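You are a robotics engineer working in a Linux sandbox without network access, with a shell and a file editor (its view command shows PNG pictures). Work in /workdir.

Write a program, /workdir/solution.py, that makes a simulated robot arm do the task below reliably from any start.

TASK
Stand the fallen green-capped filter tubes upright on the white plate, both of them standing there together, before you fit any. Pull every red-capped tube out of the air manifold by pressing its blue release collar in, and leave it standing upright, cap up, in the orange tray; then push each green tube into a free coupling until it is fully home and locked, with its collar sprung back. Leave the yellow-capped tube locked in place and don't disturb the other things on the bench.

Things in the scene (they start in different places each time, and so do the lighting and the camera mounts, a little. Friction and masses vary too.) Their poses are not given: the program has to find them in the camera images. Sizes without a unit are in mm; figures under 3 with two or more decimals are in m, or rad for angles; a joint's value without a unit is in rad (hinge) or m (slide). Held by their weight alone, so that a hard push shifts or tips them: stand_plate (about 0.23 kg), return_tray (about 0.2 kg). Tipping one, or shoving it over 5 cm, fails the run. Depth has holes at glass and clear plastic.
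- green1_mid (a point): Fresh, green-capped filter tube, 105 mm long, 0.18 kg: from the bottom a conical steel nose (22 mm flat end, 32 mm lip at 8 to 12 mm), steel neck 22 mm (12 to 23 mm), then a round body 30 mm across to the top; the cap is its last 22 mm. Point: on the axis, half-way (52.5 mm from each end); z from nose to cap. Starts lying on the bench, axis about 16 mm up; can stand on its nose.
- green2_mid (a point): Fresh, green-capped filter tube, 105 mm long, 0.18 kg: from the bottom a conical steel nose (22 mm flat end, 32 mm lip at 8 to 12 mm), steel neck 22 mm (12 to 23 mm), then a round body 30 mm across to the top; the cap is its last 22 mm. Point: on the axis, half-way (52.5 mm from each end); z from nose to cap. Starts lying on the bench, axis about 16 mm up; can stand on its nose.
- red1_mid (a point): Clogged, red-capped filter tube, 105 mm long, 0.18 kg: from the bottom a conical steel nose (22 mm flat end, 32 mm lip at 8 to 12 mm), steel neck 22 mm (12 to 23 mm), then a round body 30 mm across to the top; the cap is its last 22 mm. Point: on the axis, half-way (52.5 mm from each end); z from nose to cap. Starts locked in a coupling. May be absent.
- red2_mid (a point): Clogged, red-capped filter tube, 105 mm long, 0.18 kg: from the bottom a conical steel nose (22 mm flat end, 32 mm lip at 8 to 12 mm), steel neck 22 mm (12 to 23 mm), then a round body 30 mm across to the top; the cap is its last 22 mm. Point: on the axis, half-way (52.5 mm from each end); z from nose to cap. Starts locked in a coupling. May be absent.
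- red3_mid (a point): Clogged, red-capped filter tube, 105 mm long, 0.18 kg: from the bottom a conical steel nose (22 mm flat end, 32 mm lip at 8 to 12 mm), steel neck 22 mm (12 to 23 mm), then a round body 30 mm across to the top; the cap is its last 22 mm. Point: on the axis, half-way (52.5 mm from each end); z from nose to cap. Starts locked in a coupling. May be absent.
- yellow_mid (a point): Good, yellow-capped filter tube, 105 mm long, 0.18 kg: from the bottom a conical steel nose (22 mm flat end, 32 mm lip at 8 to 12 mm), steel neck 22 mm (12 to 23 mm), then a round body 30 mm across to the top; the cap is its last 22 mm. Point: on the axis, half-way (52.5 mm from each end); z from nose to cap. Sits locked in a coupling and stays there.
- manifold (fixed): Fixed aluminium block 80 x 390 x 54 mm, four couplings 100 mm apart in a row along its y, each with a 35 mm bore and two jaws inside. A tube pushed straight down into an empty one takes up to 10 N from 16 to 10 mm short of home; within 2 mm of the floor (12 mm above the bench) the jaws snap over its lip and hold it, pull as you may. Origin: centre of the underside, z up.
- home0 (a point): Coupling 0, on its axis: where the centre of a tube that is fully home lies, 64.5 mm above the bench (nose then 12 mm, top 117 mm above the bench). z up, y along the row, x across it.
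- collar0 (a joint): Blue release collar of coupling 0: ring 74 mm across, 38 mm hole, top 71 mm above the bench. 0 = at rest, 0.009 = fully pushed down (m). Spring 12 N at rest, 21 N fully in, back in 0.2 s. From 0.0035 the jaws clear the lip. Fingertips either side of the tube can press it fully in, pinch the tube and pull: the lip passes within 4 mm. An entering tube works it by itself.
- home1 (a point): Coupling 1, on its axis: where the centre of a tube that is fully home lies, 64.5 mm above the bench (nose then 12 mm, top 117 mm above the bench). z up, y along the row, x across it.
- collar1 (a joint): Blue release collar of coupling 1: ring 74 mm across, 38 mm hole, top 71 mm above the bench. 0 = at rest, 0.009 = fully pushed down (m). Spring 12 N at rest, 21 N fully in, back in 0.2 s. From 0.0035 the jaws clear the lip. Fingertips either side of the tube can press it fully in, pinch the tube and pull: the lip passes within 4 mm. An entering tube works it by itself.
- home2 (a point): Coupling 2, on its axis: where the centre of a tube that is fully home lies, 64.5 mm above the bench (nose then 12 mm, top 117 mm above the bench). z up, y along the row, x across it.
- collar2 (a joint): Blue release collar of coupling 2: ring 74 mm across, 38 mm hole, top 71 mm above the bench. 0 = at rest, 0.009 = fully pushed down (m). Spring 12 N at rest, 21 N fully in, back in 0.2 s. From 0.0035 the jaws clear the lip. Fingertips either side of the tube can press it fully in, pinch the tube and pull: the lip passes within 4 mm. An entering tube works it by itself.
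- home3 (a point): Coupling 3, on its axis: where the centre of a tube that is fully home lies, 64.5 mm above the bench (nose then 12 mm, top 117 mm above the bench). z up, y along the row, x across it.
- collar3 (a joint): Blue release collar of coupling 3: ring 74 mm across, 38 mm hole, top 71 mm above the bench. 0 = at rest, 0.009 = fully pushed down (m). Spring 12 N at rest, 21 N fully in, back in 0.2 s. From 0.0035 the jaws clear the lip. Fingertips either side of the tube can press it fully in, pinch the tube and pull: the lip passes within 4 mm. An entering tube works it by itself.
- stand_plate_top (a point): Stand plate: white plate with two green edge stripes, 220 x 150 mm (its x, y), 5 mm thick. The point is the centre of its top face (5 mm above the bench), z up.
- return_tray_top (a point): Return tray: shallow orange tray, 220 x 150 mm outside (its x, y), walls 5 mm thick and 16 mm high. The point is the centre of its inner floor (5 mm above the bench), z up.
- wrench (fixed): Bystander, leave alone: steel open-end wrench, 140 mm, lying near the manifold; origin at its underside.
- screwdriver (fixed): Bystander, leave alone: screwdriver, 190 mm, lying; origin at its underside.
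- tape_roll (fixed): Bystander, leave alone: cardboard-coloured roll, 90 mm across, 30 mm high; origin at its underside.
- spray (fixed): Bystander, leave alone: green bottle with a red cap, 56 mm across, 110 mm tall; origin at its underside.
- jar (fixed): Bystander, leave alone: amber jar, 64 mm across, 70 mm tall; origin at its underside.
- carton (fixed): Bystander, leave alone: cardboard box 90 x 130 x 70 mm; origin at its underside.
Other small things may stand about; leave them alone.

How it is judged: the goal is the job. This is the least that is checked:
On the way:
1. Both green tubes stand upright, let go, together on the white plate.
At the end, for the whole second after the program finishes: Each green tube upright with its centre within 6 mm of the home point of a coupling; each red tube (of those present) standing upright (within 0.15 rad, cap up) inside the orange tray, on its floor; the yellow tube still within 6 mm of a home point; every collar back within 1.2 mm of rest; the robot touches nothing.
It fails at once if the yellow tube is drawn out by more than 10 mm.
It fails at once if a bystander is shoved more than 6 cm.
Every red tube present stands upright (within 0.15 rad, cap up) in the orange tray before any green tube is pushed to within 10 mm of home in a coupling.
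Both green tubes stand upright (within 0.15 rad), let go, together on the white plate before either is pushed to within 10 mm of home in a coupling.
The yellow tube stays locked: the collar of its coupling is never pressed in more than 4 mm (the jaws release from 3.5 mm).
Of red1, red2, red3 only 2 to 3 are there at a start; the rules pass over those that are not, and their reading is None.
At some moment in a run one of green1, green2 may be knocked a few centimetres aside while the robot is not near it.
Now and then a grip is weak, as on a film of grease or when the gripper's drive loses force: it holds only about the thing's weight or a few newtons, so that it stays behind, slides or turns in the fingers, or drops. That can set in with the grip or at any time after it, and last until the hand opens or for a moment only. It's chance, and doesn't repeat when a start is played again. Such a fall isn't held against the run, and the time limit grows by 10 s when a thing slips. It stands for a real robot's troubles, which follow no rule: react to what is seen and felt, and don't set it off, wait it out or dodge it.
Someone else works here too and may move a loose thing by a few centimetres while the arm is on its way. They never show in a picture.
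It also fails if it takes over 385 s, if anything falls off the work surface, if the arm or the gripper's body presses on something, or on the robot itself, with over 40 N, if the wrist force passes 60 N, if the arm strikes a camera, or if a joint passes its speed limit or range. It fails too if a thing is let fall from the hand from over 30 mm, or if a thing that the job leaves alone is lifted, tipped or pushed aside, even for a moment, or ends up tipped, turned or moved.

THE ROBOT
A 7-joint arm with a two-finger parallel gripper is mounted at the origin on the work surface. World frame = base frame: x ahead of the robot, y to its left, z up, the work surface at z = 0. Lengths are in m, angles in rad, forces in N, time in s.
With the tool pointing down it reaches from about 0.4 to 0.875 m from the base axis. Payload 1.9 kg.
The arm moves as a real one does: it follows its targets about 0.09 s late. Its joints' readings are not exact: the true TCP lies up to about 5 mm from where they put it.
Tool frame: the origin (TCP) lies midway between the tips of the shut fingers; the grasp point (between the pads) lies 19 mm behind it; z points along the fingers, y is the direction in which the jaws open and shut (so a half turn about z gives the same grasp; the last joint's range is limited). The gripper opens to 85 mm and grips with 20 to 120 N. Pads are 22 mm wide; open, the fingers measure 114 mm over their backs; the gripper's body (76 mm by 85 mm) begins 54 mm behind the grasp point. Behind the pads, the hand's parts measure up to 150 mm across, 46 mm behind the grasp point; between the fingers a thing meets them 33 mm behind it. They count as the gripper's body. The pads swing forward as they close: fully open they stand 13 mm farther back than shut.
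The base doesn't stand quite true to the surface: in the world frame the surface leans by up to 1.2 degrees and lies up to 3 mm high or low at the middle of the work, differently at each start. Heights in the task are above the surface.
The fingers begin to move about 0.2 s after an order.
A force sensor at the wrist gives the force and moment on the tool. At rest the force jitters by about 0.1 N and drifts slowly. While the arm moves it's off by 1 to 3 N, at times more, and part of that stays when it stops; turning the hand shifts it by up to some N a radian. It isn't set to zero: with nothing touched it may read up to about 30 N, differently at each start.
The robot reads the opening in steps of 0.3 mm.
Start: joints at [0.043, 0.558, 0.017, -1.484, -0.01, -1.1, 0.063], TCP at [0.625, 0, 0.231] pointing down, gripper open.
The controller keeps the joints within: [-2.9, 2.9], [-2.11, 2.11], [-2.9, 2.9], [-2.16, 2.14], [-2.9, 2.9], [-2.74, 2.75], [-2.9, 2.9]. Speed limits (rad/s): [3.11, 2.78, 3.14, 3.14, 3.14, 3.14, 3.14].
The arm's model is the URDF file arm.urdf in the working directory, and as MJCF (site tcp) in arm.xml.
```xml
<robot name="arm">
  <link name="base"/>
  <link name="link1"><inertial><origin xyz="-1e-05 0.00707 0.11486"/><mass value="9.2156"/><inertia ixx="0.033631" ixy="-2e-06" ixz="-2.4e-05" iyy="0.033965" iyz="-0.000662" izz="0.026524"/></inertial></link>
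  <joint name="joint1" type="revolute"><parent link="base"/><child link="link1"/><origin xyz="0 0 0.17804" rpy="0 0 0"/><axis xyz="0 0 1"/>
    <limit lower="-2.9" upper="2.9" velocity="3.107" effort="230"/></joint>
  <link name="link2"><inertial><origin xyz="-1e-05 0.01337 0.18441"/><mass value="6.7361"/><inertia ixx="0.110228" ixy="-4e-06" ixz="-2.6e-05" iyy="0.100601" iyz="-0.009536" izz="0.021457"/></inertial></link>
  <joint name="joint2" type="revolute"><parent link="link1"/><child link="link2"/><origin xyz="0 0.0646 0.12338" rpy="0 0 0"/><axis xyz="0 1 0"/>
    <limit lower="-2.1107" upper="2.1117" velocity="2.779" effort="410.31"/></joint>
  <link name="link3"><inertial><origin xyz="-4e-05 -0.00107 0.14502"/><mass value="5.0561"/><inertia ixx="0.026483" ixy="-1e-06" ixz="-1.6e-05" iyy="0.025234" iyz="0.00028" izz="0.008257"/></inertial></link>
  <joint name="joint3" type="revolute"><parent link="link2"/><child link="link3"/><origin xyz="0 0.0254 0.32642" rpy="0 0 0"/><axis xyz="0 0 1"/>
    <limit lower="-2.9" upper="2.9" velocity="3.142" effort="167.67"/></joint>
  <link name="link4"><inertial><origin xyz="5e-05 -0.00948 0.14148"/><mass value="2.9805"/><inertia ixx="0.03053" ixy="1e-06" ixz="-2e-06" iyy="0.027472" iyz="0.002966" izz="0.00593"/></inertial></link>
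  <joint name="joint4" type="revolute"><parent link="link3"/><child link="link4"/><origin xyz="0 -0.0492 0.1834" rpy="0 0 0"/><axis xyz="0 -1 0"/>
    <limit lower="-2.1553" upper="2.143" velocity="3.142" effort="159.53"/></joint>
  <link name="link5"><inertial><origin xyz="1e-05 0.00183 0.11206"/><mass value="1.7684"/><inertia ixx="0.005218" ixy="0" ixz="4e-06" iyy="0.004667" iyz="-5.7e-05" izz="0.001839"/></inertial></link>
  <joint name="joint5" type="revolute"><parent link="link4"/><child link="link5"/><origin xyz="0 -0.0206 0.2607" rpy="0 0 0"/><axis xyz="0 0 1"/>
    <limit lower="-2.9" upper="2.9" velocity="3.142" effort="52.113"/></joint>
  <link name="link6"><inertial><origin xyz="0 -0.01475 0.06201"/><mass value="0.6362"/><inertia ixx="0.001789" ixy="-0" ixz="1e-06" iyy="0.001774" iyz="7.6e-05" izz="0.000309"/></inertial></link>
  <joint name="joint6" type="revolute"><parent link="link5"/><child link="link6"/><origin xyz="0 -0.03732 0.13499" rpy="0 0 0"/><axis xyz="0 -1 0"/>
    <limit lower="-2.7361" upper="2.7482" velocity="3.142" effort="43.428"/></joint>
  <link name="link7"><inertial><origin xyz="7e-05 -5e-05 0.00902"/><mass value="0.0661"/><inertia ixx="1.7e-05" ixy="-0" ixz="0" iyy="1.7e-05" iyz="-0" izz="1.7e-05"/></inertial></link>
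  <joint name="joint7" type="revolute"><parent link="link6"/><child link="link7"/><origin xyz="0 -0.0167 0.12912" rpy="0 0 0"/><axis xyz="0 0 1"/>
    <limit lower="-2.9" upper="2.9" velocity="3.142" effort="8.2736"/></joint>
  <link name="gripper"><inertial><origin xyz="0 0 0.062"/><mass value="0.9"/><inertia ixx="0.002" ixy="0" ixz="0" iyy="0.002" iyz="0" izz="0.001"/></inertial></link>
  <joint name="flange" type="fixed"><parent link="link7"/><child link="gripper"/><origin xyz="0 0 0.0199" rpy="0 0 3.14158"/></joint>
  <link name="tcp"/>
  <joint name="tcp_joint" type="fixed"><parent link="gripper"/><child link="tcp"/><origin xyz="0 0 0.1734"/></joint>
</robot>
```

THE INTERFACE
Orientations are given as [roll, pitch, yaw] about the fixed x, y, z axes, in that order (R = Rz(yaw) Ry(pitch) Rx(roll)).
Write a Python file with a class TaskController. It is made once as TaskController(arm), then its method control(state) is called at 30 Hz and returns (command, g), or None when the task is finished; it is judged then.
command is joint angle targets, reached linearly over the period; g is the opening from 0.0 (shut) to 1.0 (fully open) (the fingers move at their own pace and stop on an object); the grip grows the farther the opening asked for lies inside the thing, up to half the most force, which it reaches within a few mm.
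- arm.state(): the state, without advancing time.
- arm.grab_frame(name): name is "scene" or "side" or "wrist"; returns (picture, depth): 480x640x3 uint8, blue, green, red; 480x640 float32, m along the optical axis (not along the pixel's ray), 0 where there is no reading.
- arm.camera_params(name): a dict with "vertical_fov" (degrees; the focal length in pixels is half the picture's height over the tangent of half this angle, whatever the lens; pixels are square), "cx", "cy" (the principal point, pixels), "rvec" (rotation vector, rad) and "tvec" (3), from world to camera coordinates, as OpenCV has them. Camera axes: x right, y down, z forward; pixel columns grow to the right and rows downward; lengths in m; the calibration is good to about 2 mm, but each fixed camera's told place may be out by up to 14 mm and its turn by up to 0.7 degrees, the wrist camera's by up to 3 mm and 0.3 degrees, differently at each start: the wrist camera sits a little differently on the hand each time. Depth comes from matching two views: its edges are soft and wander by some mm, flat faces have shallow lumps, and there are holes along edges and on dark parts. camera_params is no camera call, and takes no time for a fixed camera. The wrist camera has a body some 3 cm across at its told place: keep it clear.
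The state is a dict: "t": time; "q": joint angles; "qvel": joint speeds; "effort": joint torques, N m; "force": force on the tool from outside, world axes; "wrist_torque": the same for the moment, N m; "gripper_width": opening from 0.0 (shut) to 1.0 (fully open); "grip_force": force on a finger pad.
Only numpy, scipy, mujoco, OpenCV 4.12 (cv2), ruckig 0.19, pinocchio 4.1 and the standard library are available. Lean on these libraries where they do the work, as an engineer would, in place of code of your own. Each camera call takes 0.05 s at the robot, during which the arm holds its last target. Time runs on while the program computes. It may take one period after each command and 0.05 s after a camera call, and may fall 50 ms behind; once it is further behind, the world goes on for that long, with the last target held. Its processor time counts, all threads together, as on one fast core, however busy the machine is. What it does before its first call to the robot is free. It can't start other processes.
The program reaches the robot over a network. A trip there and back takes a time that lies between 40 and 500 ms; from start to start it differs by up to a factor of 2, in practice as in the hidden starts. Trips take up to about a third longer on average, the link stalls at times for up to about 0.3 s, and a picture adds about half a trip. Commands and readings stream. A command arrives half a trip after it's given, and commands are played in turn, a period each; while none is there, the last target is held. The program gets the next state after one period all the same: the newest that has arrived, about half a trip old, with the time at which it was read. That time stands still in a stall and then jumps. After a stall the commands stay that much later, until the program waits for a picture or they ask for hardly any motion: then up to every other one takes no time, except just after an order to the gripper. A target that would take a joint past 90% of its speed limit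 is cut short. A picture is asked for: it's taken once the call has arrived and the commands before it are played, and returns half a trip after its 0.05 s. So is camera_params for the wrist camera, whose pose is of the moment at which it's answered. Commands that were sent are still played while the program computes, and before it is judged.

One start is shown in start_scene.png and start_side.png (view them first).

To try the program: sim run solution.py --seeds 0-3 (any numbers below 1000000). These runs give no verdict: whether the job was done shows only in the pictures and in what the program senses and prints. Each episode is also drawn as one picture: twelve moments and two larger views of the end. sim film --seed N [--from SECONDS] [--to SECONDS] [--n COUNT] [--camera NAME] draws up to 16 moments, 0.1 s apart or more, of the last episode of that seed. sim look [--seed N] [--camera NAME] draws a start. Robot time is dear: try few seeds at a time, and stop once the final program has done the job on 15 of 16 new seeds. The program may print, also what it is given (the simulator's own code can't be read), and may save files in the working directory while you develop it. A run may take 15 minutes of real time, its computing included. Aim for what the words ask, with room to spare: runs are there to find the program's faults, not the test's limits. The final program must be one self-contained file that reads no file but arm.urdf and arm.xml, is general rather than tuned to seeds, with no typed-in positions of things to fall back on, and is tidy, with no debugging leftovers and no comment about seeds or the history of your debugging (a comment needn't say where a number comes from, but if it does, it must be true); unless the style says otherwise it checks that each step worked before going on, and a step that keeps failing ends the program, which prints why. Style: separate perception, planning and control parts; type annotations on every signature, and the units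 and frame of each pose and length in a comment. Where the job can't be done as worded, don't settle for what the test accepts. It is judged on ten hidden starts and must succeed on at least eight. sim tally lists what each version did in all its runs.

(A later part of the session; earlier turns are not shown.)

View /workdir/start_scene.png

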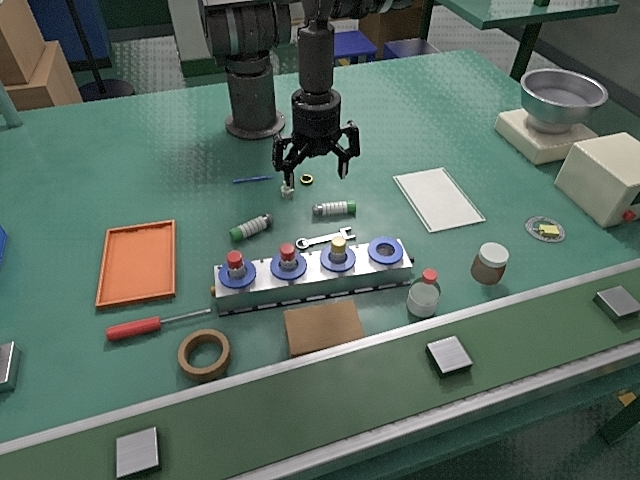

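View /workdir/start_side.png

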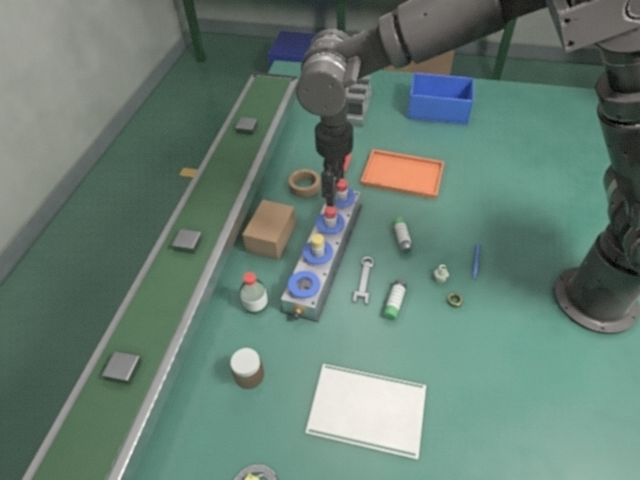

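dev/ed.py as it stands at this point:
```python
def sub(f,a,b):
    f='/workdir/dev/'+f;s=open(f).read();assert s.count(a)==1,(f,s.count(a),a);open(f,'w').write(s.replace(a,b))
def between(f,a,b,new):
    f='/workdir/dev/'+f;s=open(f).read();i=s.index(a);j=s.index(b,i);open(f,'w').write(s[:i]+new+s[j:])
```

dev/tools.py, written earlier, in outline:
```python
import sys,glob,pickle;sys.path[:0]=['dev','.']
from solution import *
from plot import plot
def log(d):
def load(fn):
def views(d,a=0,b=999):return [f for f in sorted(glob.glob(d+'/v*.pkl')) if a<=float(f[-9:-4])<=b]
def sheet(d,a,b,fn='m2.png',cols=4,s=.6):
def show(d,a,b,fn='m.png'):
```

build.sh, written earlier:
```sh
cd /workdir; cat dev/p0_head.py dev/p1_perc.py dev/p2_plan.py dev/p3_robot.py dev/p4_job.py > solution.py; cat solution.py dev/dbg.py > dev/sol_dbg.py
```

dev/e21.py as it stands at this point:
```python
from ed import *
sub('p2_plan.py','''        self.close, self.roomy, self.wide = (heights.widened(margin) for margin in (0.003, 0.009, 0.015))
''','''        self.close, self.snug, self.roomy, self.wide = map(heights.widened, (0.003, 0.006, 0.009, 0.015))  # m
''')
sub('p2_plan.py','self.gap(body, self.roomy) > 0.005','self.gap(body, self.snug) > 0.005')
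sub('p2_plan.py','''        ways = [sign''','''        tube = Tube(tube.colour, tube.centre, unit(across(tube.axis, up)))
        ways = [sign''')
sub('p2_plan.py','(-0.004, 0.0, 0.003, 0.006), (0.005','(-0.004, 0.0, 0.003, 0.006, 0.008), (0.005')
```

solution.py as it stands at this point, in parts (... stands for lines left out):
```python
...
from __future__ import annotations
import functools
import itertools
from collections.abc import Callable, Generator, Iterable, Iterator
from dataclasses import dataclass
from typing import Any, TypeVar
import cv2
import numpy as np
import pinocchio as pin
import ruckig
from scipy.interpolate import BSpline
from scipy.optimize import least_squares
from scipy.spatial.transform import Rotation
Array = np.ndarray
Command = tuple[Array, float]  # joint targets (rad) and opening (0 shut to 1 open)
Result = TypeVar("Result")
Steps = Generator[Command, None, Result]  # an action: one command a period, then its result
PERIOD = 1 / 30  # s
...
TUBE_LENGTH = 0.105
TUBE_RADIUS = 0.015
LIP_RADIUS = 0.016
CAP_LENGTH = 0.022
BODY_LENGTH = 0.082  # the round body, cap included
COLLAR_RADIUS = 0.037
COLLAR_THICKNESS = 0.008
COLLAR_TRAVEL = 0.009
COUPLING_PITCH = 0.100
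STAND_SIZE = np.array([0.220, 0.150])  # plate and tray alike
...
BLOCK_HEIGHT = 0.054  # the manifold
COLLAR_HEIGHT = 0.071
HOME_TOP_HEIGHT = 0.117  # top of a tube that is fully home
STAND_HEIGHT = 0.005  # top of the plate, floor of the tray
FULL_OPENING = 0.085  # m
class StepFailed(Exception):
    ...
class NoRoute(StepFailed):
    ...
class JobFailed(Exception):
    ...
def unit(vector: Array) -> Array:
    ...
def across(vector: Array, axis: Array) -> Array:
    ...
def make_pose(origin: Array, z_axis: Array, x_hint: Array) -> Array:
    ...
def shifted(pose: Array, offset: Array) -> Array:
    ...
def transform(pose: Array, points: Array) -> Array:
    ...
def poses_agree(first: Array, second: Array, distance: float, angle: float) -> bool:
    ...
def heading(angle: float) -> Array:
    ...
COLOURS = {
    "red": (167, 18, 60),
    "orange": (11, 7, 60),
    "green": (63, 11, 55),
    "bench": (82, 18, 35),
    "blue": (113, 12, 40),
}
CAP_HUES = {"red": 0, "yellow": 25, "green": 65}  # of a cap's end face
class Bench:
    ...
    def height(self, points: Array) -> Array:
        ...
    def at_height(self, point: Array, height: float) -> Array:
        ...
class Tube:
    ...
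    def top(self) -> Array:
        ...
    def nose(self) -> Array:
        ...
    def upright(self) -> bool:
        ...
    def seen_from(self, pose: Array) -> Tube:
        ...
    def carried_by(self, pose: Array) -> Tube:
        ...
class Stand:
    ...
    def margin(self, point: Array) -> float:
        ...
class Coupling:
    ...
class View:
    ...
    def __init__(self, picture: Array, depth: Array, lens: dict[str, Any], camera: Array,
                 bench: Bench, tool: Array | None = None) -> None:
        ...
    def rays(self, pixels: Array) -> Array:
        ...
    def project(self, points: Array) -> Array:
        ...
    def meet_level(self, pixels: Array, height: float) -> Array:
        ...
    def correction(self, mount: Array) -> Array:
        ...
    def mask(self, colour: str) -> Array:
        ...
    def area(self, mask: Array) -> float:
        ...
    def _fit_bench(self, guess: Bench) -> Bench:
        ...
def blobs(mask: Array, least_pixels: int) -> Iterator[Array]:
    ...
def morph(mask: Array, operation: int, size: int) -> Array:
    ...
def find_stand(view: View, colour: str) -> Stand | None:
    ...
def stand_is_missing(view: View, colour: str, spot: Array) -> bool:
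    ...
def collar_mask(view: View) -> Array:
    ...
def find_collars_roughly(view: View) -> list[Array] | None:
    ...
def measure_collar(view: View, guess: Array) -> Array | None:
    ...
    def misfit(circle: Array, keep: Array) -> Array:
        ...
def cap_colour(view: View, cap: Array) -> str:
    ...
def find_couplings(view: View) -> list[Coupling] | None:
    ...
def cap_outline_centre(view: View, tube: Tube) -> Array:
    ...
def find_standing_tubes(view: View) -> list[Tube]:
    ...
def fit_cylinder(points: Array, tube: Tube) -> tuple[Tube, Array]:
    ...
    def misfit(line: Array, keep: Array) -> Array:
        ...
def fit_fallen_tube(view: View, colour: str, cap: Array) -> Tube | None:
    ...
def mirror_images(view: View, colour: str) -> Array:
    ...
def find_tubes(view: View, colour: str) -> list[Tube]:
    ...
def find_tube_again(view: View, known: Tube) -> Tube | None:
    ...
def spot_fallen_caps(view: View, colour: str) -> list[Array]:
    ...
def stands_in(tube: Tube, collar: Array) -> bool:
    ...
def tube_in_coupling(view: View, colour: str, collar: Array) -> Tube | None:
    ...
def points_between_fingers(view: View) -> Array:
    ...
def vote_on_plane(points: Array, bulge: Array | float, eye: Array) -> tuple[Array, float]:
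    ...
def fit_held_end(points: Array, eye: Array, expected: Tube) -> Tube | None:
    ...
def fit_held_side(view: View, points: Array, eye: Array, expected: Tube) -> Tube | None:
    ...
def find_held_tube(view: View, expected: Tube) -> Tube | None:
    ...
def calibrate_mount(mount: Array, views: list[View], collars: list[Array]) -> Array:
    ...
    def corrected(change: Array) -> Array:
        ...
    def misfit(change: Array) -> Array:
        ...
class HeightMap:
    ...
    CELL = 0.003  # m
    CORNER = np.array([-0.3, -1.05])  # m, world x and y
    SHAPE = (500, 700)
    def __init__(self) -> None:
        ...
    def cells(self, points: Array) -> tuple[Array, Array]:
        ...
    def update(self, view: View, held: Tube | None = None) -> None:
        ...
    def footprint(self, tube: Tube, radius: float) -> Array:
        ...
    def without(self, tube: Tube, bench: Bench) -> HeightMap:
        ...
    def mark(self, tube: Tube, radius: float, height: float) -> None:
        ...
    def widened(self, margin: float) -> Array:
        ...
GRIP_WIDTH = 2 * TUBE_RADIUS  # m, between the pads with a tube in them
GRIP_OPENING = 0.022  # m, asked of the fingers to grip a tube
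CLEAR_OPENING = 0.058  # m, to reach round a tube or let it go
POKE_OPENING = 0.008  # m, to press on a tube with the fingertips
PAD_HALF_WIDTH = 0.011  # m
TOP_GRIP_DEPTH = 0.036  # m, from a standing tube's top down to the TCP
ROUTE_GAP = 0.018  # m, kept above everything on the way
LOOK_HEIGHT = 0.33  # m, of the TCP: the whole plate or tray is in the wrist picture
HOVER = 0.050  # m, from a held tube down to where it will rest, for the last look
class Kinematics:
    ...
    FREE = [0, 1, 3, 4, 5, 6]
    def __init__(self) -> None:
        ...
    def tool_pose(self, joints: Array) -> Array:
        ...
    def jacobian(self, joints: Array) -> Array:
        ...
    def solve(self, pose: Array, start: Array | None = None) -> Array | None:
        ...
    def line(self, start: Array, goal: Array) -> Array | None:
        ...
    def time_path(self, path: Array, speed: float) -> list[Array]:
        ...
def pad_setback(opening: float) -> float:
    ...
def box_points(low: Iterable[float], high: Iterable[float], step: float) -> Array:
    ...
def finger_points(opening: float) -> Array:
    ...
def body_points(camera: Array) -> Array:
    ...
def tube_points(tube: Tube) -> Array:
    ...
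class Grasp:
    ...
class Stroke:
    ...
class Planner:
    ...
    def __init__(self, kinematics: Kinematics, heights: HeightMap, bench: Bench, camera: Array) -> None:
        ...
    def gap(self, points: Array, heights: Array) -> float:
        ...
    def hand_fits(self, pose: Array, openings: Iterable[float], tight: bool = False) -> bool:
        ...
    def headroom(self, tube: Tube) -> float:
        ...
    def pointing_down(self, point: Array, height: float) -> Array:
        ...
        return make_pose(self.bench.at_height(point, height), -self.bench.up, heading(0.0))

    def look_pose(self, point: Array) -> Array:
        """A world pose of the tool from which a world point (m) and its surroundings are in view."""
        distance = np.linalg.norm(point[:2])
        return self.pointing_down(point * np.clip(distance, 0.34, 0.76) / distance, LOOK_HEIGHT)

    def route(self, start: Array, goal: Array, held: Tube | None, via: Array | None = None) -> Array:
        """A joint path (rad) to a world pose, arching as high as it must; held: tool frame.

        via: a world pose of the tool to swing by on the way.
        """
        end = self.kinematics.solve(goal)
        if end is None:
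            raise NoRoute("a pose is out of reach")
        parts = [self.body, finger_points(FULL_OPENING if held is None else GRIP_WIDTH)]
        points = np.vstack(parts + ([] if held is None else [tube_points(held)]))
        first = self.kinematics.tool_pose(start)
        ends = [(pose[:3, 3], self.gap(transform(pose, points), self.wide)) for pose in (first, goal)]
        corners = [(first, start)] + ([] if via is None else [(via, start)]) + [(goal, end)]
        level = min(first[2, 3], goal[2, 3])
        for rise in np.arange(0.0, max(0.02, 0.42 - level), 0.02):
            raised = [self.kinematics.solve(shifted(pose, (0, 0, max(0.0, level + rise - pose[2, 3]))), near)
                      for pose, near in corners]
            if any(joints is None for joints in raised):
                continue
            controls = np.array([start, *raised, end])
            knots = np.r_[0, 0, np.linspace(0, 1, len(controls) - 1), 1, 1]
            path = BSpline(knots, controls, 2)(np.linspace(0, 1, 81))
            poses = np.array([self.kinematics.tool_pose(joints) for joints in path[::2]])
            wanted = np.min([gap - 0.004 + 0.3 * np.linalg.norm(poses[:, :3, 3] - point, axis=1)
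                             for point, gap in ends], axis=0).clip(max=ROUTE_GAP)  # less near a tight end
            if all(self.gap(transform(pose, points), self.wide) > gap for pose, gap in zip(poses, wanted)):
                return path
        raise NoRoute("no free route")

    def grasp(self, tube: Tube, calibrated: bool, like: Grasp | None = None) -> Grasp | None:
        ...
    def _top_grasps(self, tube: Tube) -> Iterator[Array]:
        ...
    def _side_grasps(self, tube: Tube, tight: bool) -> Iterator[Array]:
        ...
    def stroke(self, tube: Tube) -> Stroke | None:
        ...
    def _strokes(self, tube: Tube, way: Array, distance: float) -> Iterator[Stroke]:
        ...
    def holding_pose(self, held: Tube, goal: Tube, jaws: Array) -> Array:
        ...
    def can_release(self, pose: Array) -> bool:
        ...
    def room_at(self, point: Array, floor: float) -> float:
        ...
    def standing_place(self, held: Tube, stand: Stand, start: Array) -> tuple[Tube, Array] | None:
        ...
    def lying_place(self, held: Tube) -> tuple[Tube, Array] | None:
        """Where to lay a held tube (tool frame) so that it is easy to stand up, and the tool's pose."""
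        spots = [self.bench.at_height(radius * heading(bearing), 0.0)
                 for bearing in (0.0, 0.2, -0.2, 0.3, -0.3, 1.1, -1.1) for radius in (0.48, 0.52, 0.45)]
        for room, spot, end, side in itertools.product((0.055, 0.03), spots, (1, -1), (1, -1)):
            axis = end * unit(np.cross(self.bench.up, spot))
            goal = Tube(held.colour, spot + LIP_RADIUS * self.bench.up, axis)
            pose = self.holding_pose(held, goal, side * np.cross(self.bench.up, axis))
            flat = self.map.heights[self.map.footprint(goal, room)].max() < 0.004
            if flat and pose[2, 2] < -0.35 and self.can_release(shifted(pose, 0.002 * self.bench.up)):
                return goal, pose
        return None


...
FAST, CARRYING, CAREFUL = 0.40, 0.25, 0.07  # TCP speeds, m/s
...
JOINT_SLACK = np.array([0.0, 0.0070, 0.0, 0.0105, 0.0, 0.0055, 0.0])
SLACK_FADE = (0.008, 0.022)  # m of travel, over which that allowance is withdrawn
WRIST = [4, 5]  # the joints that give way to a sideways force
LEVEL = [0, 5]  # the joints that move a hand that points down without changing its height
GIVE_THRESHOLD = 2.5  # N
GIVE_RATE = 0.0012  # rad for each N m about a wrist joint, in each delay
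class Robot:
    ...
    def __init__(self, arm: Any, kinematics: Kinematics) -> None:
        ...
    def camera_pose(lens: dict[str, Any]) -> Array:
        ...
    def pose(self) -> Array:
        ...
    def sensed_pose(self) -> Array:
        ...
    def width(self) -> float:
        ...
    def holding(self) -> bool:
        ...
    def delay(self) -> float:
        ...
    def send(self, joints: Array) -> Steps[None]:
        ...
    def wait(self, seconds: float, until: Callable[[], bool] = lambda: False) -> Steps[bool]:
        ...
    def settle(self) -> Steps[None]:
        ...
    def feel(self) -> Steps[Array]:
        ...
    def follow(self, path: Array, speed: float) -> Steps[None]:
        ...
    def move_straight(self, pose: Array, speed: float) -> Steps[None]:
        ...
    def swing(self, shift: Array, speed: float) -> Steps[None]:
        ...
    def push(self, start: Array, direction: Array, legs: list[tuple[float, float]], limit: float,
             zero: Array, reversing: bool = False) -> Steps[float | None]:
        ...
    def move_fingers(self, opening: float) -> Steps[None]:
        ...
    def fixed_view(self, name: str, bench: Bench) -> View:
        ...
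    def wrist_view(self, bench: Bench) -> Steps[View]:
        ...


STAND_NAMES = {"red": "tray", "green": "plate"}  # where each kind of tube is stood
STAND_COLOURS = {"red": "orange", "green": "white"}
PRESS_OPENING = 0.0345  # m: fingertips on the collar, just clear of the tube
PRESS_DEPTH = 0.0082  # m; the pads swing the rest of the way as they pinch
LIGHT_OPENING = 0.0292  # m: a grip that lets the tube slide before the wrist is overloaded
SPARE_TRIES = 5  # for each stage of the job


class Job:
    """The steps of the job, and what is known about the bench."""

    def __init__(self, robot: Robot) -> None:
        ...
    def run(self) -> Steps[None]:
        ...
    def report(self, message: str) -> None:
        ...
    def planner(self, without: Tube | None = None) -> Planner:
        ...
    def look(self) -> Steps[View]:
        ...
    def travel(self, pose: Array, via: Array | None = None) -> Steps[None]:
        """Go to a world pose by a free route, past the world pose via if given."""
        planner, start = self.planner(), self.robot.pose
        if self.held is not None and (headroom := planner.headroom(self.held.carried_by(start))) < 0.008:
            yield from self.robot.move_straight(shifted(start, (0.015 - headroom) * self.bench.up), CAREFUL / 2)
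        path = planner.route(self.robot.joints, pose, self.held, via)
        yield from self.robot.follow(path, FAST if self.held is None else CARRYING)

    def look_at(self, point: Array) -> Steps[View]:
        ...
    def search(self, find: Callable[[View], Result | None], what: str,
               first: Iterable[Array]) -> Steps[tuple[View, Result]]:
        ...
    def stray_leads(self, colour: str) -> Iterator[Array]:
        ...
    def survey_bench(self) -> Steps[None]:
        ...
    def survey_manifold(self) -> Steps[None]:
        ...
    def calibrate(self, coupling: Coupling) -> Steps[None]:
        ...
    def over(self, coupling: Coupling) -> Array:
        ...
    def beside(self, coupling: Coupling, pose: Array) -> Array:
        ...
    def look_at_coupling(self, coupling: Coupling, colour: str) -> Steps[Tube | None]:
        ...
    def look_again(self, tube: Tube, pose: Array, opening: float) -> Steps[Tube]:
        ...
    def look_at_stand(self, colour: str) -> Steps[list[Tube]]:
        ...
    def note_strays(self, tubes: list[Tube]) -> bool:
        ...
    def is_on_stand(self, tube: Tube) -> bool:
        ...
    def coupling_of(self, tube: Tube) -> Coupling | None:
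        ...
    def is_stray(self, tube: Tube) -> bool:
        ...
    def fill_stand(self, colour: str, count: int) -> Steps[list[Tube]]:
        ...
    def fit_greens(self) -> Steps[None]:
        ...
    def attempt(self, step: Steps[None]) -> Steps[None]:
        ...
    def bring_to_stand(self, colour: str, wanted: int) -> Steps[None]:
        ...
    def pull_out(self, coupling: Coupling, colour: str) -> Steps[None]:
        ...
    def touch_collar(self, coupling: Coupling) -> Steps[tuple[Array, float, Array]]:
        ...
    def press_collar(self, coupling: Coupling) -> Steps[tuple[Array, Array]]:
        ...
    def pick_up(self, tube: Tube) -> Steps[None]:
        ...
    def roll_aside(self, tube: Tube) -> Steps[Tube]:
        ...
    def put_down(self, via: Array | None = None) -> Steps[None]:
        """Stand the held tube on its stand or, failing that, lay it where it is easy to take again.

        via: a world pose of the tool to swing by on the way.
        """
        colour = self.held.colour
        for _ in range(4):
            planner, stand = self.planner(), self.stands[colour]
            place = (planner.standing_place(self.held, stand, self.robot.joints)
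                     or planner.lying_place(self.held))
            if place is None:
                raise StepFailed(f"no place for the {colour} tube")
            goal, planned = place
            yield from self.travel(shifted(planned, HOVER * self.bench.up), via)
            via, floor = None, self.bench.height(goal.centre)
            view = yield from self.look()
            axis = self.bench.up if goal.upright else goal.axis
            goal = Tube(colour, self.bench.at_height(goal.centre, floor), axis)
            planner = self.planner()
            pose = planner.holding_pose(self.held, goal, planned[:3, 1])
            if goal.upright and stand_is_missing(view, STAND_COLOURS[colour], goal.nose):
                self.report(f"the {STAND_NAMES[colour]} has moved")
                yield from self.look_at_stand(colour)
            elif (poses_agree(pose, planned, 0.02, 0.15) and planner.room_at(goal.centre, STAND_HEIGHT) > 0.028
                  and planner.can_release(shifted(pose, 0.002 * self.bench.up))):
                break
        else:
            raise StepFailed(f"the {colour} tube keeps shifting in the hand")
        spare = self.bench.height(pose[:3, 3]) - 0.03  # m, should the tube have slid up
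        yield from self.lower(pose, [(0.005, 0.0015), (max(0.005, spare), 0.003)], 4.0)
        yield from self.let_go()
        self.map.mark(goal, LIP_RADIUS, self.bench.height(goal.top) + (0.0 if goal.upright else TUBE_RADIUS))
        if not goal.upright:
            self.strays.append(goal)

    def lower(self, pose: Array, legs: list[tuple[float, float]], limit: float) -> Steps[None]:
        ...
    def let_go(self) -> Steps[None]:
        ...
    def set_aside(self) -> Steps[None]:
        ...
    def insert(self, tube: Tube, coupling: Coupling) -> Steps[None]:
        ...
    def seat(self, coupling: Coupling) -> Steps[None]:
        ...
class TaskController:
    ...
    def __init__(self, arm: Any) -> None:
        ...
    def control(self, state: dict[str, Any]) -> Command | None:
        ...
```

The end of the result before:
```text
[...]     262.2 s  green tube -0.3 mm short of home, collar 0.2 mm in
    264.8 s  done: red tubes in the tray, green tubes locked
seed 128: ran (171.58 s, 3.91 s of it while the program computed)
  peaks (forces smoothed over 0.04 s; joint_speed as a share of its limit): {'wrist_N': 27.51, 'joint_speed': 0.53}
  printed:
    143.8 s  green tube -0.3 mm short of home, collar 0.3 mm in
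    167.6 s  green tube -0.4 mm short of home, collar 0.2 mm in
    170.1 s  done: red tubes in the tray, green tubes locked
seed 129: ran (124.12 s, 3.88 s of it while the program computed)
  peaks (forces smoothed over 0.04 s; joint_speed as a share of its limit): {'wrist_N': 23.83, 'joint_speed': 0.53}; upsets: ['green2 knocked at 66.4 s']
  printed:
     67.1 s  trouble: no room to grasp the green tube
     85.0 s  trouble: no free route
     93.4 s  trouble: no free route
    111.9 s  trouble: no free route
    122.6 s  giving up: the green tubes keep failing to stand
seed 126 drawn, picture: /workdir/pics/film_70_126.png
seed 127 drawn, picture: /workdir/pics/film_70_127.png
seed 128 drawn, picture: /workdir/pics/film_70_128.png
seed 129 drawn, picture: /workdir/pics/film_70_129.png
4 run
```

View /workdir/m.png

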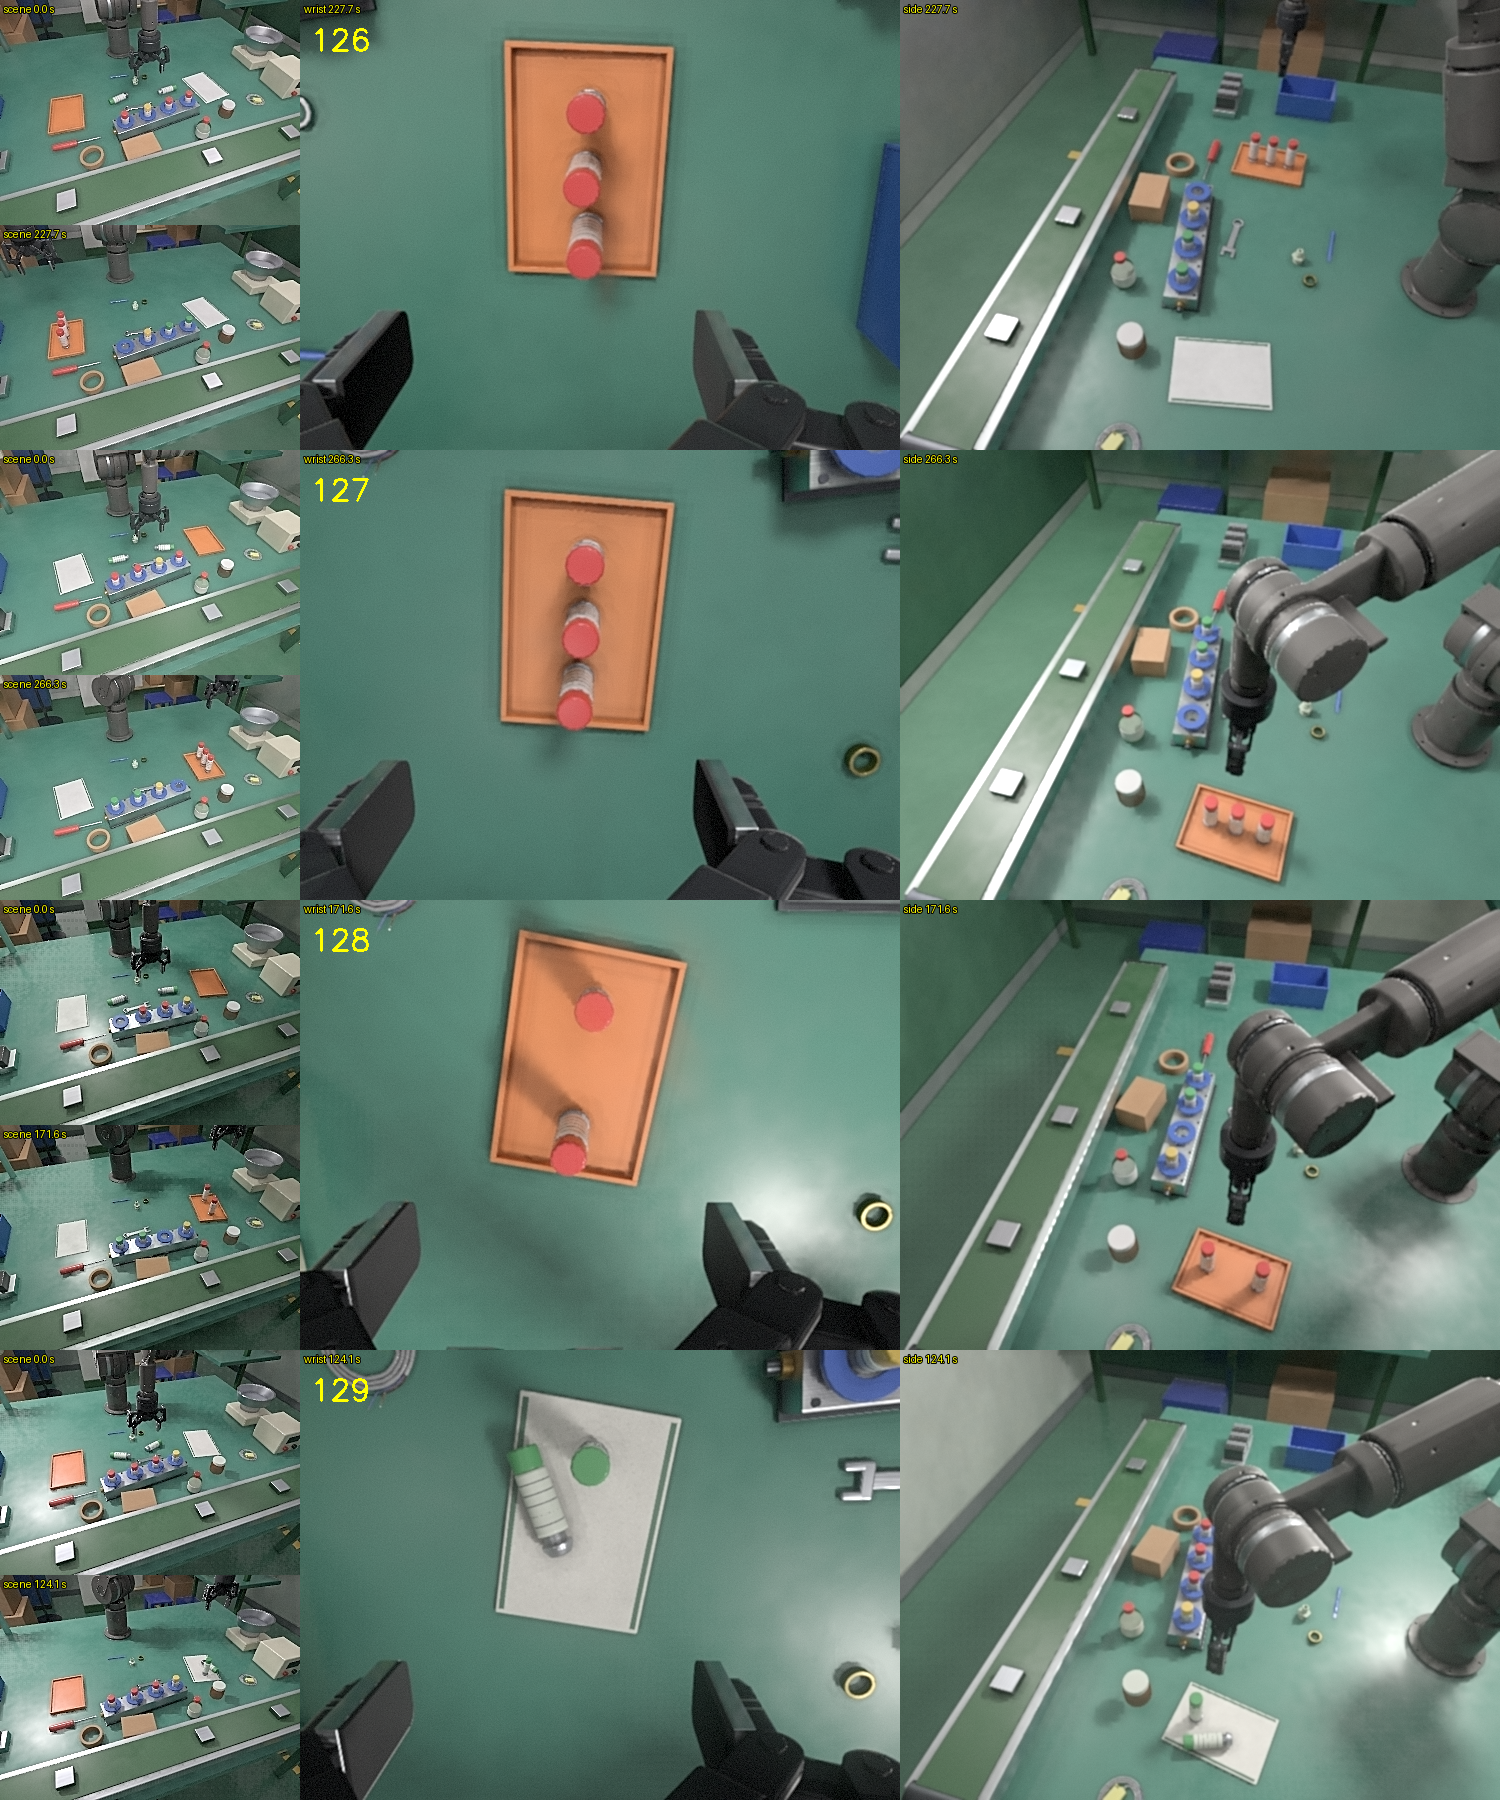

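```bash
cd /workdir && sed -n '/^seed 129: ran/,/giving/p' data/final_126.txt; cat > dev/dbg2.py <<'E'

_route=Planner.route;_cnt=[0]
def _r(self,start,goal,held,via=None):
    try:return _route(self,start,goal,held,via)
    except NoRoute:
        _cnt[0]+=1;_pk.dump(dict(h=self.map.heights,b=(self.bench.up,self.bench.offset),start=start,goal=goal,held=held and vars(held),via=via),open(f'data/noroute_{_os.getpid()}_{_cnt[0]}.pkl','wb'));raise
Planner.route=_r
E
cat dev/sol_dbg.py dev/dbg2.py > dev/sol_dbg2.py; sim run dev/sol_dbg2.py --seeds 129 | tee o.txt; d=$(grep -o 'data/r[0-9_]*' o.txt); python3 -c "
from dev.tools import *
sheet('$d',60,190,'m2.png',5,.5)"; ls data/noroute*
```

View /workdir/m2.png

```text
seed 129: ran (124.12 s, 3.88 s of it while the program computed)
  peaks (forces smoothed over 0.04 s; joint_speed as a share of its limit): {'wrist_N': 23.83, 'joint_speed': 0.53}; upsets: ['green2 knocked at 66.4 s']
  printed:
      3.7 s  0 of 2 green tubes stand on the plate
     22.8 s  0 of 2 green tubes stand on the plate
     43.2 s  1 of 2 green tubes stand on the plate
     67.1 s  1 of 2 green tubes stand on the plate
     67.1 s  trouble: no room to grasp the green tube
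     69.3 s  the couplings hold ['red', 'red', 'red', 'yellow']
     85.0 s  1 of 2 green tubes stand on the plate
     85.0 s  trouble: no free route
     86.2 s  1 of 2 green tubes stand on the plate
     93.4 s  trouble: no free route
    104.1 s  1 of 2 green tubes stand on the plate
    111.9 s  trouble: no free route
    122.6 s  1 of 2 green tubes stand on the plate
    122.6 s  giving up: the green tubes keep failing to stand
seed 129: ran (234.85 s, 5.46 s of it while the program computed)
  peaks (forces smoothed over 0.04 s; joint_speed as a share of its limit): {'wrist_N': 28.12, 'joint_speed': 0.53}; upsets: ['green2 knocked at 55.2 s']
  printed:
    DIR data/r231640173_17142
      3.7 s  0 of 2 green tubes stand on the plate
          19.3 contact at 5.7 grip 16
     23.3 s  1 of 2 green tubes stand on the plate
          43.3 contact at 8.6 grip 15
     47.5 s  2 of 2 green tubes stand on the plate
     49.6 s  the couplings hold ['red', 'red', 'red', 'yellow']
     64.7 s  0 of 3 red tubes stand on the tray
          87.6 contact at 0.4 grip 23
     91.1 s  1 of 3 red tubes stand on the tray
          113.5 contact at -4.1 grip 23
    117.0 s  2 of 3 red tubes stand on the tray
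          140.9 contact at -0.8 grip 23
    144.4 s  3 of 3 red tubes stand on the tray
    147.5 s  1 of 2 green tubes stand on the plate
    154.7 s  trouble: no free route
    165.4 s  1 of 2 green tubes stand on the plate
          181.1 contact at 1.8 grip 11
    184.9 s  2 of 2 green tubes stand on the plate
          204.1 contact at 58.5 grip 23
    206.9 s  green tube -0.5 mm short of home, collar 0.5 mm in
    209.1 s  1 of 1 green tubes stand on the plate
          228.4 contact at 56.5 grip 24
    231.2 s  green tube -0.6 mm short of home, collar 0.4 mm in
    233.4 s  3 of 3 red tubes stand on the tray
    233.4 s  done: red tubes in the tray, green tubes locked
    delay 0.3947733333333336 mount [ 0.0746  0.0145 -0.1429]
seed 129 drawn, picture: /workdir/pics/film_71_129.png
1 run
data/noroute_17142_1.pkl
```

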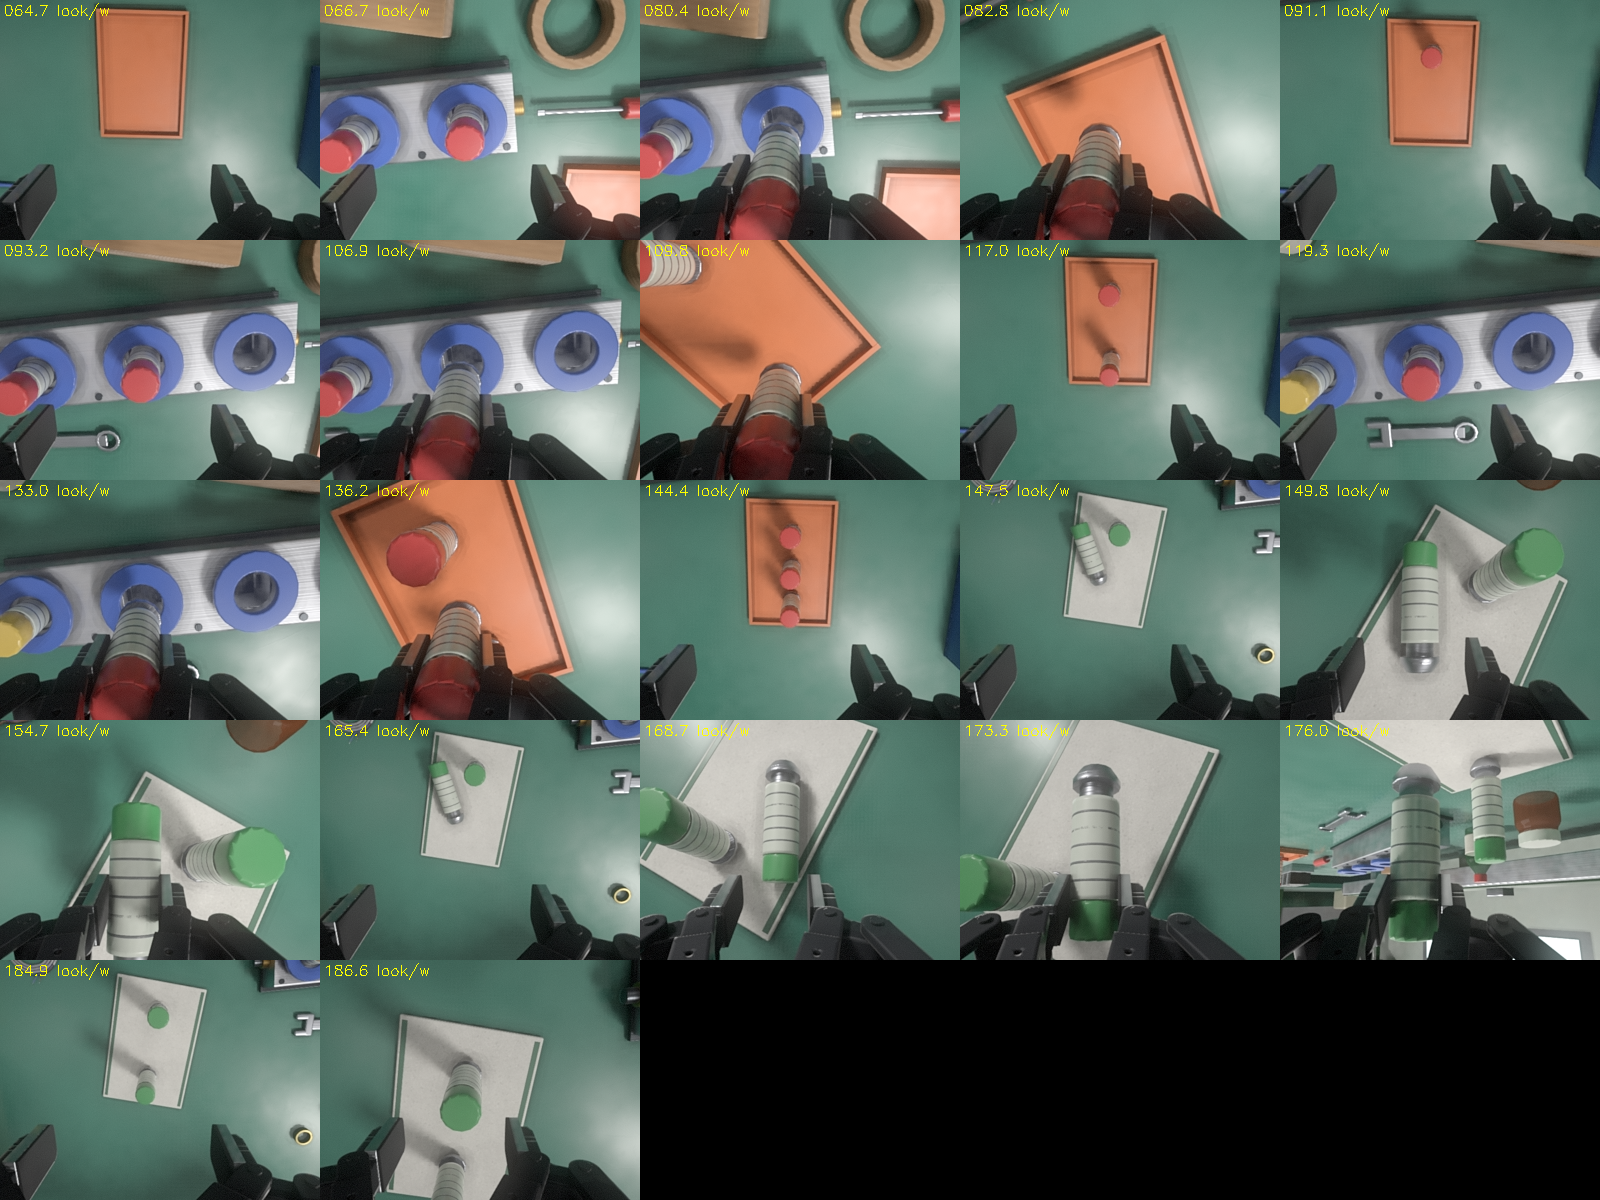

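View /workdir/pics/film_70_129.png

```bash
cd /workdir && python3 - <<'E'
from dev.tools import *
d='data/r231640173_17142';L=log(d);K=Kinematics()
for f in views(d,0,48):
    v=load(f);h=v.r['held'] and find_held_tube(v,Tube(**v.r['held']));print(f[-9:],v.bench.up,round(v.bench.height(np.array([.5,.37,0]))*1e3,1),h and (h.centre,h.axis),[t.top for t in find_tubes(v,'green') if t.upright])
print(load(views(d,184,185)[0]).bench)
show(d,16,22)
E
grep -h -B1 -A1 " 0 of 2 green" data/final_1*.txt | grep -A0 "s  0 of 2 green" | sort | uniq -c | awk '$2>10'
```

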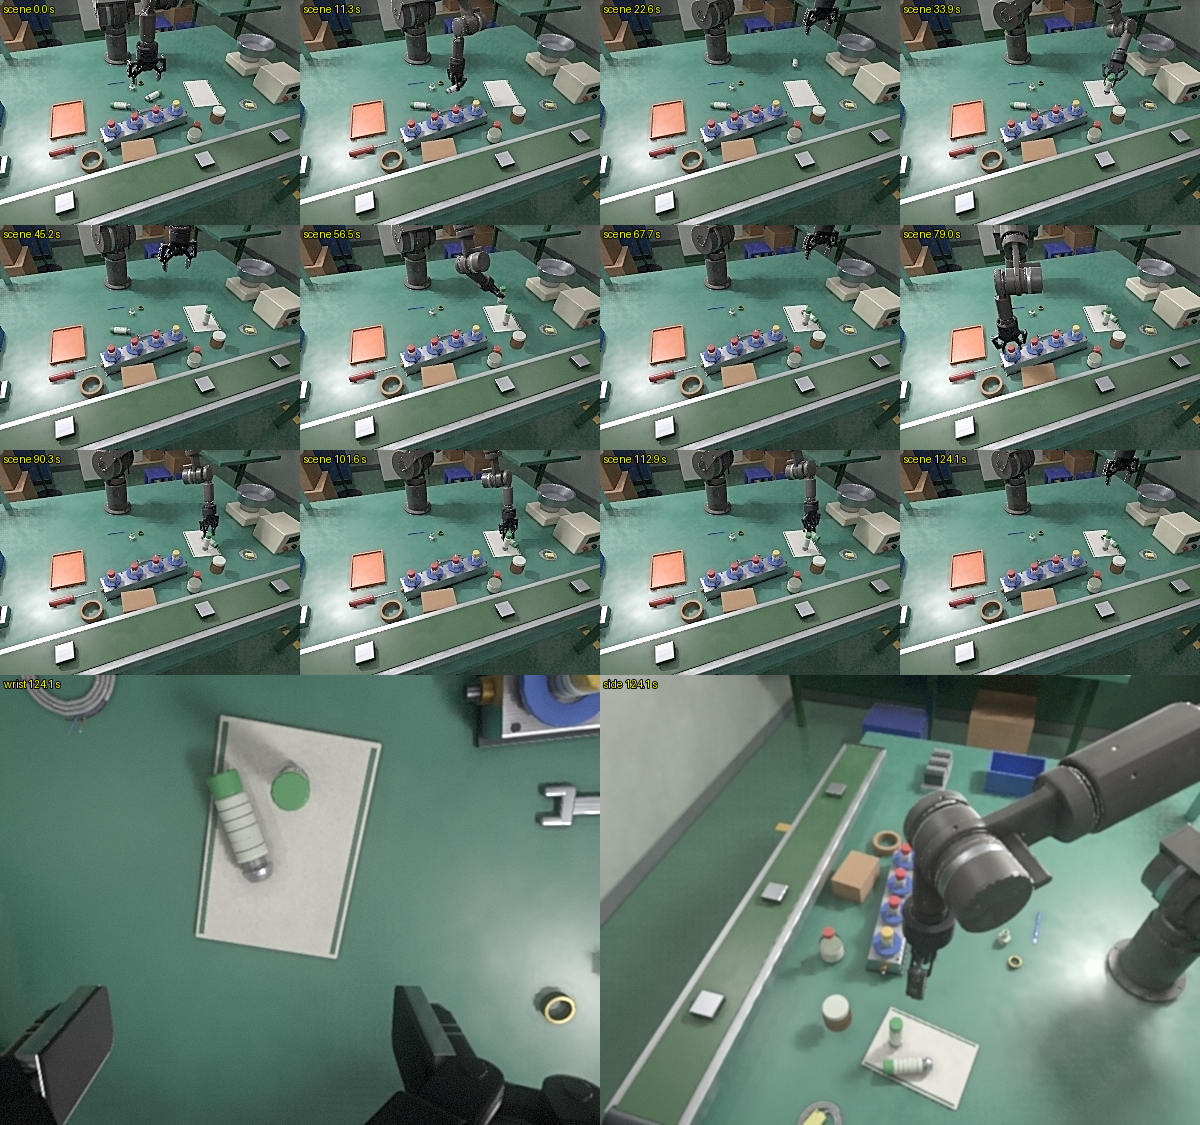

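```text
001.5.pkl [-0.0228 -0.0071  0.9997] -3.7 None []
003.7.pkl [-0.024  -0.0124  0.9996] -6.6 None []
005.7.pkl [-0.0118 -0.0132  0.9998] -2.9 None []
010.5.pkl [-0.014  -0.0149  0.9998] -3.9 (array([-0.0087,  0.    ,  0.0069]), array([ 0.6222, -0.    , -0.7828])) []
013.1.pkl [-0.0172 -0.0208  0.9996] -4.0 (array([-0.009 ,  0.    ,  0.0068]), array([ 0.6221,  0.    , -0.7829])) []
023.3.pkl [-0.0228 -0.0117  0.9997] -5.7 None [array([0.5633, 0.3519, 0.1164])]
026.6.pkl [-0.0218 -0.0032  0.9998] -2.9 None []
029.1.pkl [-0.0198  0.0006  0.9998] 3.4 None []
033.9.pkl [-0.0204  0.0007  0.9998] 2.8 (array([ 0.0011, -0.    , -0.0054]), array([-0.7653, -0.    , -0.6437])) []
037.0.pkl [-0.0245 -0.0075  0.9997] -4.8 (array([ 0.0015, -0.    , -0.0052]), array([-0.767 , -0.    , -0.6417])) []
047.5.pkl [-0.0245 -0.0134  0.9996] -6.5 None [array([0.5629, 0.3549, 0.1172]), array([0.4495, 0.3785, 0.1147])]
Bench(up=array([-0.0246, -0.0112,  0.9996]), offset=-0.013178290675018082)
      1      21.8 s  0 of 2 green tubes stand on the plate
      2      22.8 s  0 of 2 green tubes stand on the plate
      1      23.5 s  0 of 2 green tubes stand on the plate
      1      23.6 s  0 of 2 green tubes stand on the plate
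      1      25.5 s  0 of 2 green tubes stand on the plate
      1      27.7 s  0 of 2 green tubes stand on the plate
      1      39.9 s  0 of 2 green tubes stand on the plate
      1      43.0 s  0 of 2 green tubes stand on the plate
      1     121.1 s  0 of 2 green tubes stand on the plate
      1     142.0 s  0 of 2 green tubes stand on the plate
```

```bash
cd /workdir && md5sum solution.py && cp solution.py dev/solution_v4.py && cat > dev/e27.py <<'E'
from ed import *
between('p2_plan.py','    def route(self','        parts = [self.body','''    def route(self, start: Array, goal: Array, held: Tube | None, via: Array | None = None) -> list[Array]:
        """Joint paths (rad) that lead, one after the other, to a world pose; held: tool frame.

        The route is one arch or, out of or into a tight spot, goes straight up or down as well.
        via: a world pose of the tool to swing by on the way.
        """
        first, up = self.kinematics.tool_pose(start), self.bench.up
        for rise, drop in sorted(itertools.product((0.0, 0.06, 0.12), repeat=2), key=sum):  # m
            leaving = self.kinematics.line(start, shifted(first, rise * up))
            arch = None if leaving is None else self._arch(leaving[-1], shifted(goal, drop * up), held, via)
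            arriving = None if arch is None else self.kinematics.line(arch[-1], goal)
            if arriving is not None:
                return [path for path, needed in ((leaving, rise), (arch, True), (arriving, drop)) if needed]
        raise NoRoute("no free route")

    def _arch(self, start: Array, goal: Array, held: Tube | None, via: Array | None) -> Array | None:
        """The lowest free arch (joint path, rad) to a world pose; held and via are as for route."""
        end = self.kinematics.solve(goal)
        if end is None:
            return None
''')
sub('p2_plan.py','''                return path
        raise NoRoute("no free route")''','''                return path
        return None''')
sub('p2_plan.py','self.can_release(shifted(pose, 0.002 * self.bench.up)):','self.can_release(shifted(pose, 0.004 * self.bench.up)):')
sub('p4_job.py','''        path = planner.route(self.robot.joints, pose, self.held, via)
        yield from self.robot.follow(path, FAST if self.held is None else CARRYING)
''','''        paths = planner.route(self.robot.joints, pose, self.held, via)
        speed = FAST if self.held is None and len(paths) == 1 else CARRYING
        for path in paths:
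            yield from self.robot.follow(path, speed)
''')
sub('p4_job.py','''            if goal.upright and stand_is_missing''','''            leeway = (0.002 if goal.upright else 0.006) * self.bench.up  # m; the way down is felt
            if goal.upright and stand_is_missing''')
sub('p4_job.py','planner.can_release(shifted(pose, 0.002 * self.bench.up))','planner.can_release(shifted(pose, leeway))')
sub('p4_job.py','SPARE_TRIES = 5','SPARE_TRIES = 8')
E
cd dev && python3 e27.py && cd .. && sh dev/build.sh && awk 'length>120' solution.py; cat > dev/y.py <<'E'
from tools import *
import time,collections
K=Kinematics();cam=np.array([.075,.013,-.143])
r=pickle.load(open('data/noroute_17142_1.pkl','rb'));m=HeightMap();m.heights=r['h'];b=Bench(*r['b']);P=Planner(K,m,b,cam)
t0=time.time();R=P.route(r['start'],r['goal'],Tube(**r['held']),r['via']);print(time.time()-t0,[(len(p),K.tool_pose(p[-1])[:3,3]) for p in R])
# toppled tube anywhere round the standing one
d='data/r231640173_17142';m=HeightMap()
for f in views(d,0,148):
    v=load(f);m.update(v,v.r['held'] and Tube(**v.r['held']))
T=find_tubes(v,'green');st=find_stand(v,'white');b=v.bench;S=[t for t in T if t.upright][0];L=[t for t in T if not t.upright][0]
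m=m.without(L,b);m.heights[m.footprint(L,.025)]=np.minimum(m.heights[m.footprint(L,.025)],.005);P=Planner(K,m,b,cam)
rng=np.random.default_rng(int(sys.argv[1]));C=collections.Counter();q0=K.solve(P.look_pose(st.centre));nose=st.centre-.058*st.along
for i in range(130):
    ax=unit(across(heading(rng.uniform(0,6.283)),b.up));c=nose+ax*rng.uniform(.04,.12)+np.cross(b.up,ax)*rng.uniform(-.05,.05)
    c=b.at_height(c,.0205 if st.margin(c)>0 else .017);t=Tube('green',c,ax)
    if m.heights[m.footprint(t,.016)].max()>.012:continue
    g=P.grasp(t,False) or P.grasp(t,True);t0=time.time()
    if g is None:res='roll' if P.stroke(t) else 'nograsp'
    else:
        h=t.seen_from(g.pose);q=K.solve(shifted(g.pose,HOVER*b.up))
        try:
            n=len(P.route(q0,g.before,None));pl=P.standing_place(h,st,q) or P.lying_place(h)
            res='noplace' if pl is None else ('stand' if pl[0].upright else 'lay')+('+' if n+len(P.route(q,shifted(pl[1],HOVER*b.up),h))>2 else '')
        except NoRoute:res='noroute'
    C[res]+=1
    if res.startswith('no'):print(res,(c-S.centre)[:2],ax[:2],round(time.time()-t0,1))
print(C)
E
python3 dev/y.py 1 > y1.txt & python3 dev/y.py 2 > y2.txt; wait; cat y1.txt y2.txt
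```

```text
d93de7c0f10a4c71817e6183641aa70b  solution.py
0.036531925201416016 [(9, array([0.5259, 0.4004, 0.1292])), (81, array([0.449 , 0.0044, 0.0589]))]
Counter({'stand': 72, 'lay': 44})
0.038179636001586914 [(9, array([0.5259, 0.4004, 0.1292])), (81, array([0.449 , 0.0044, 0.0589]))]
Counter({'stand': 75, 'lay': 43})
```

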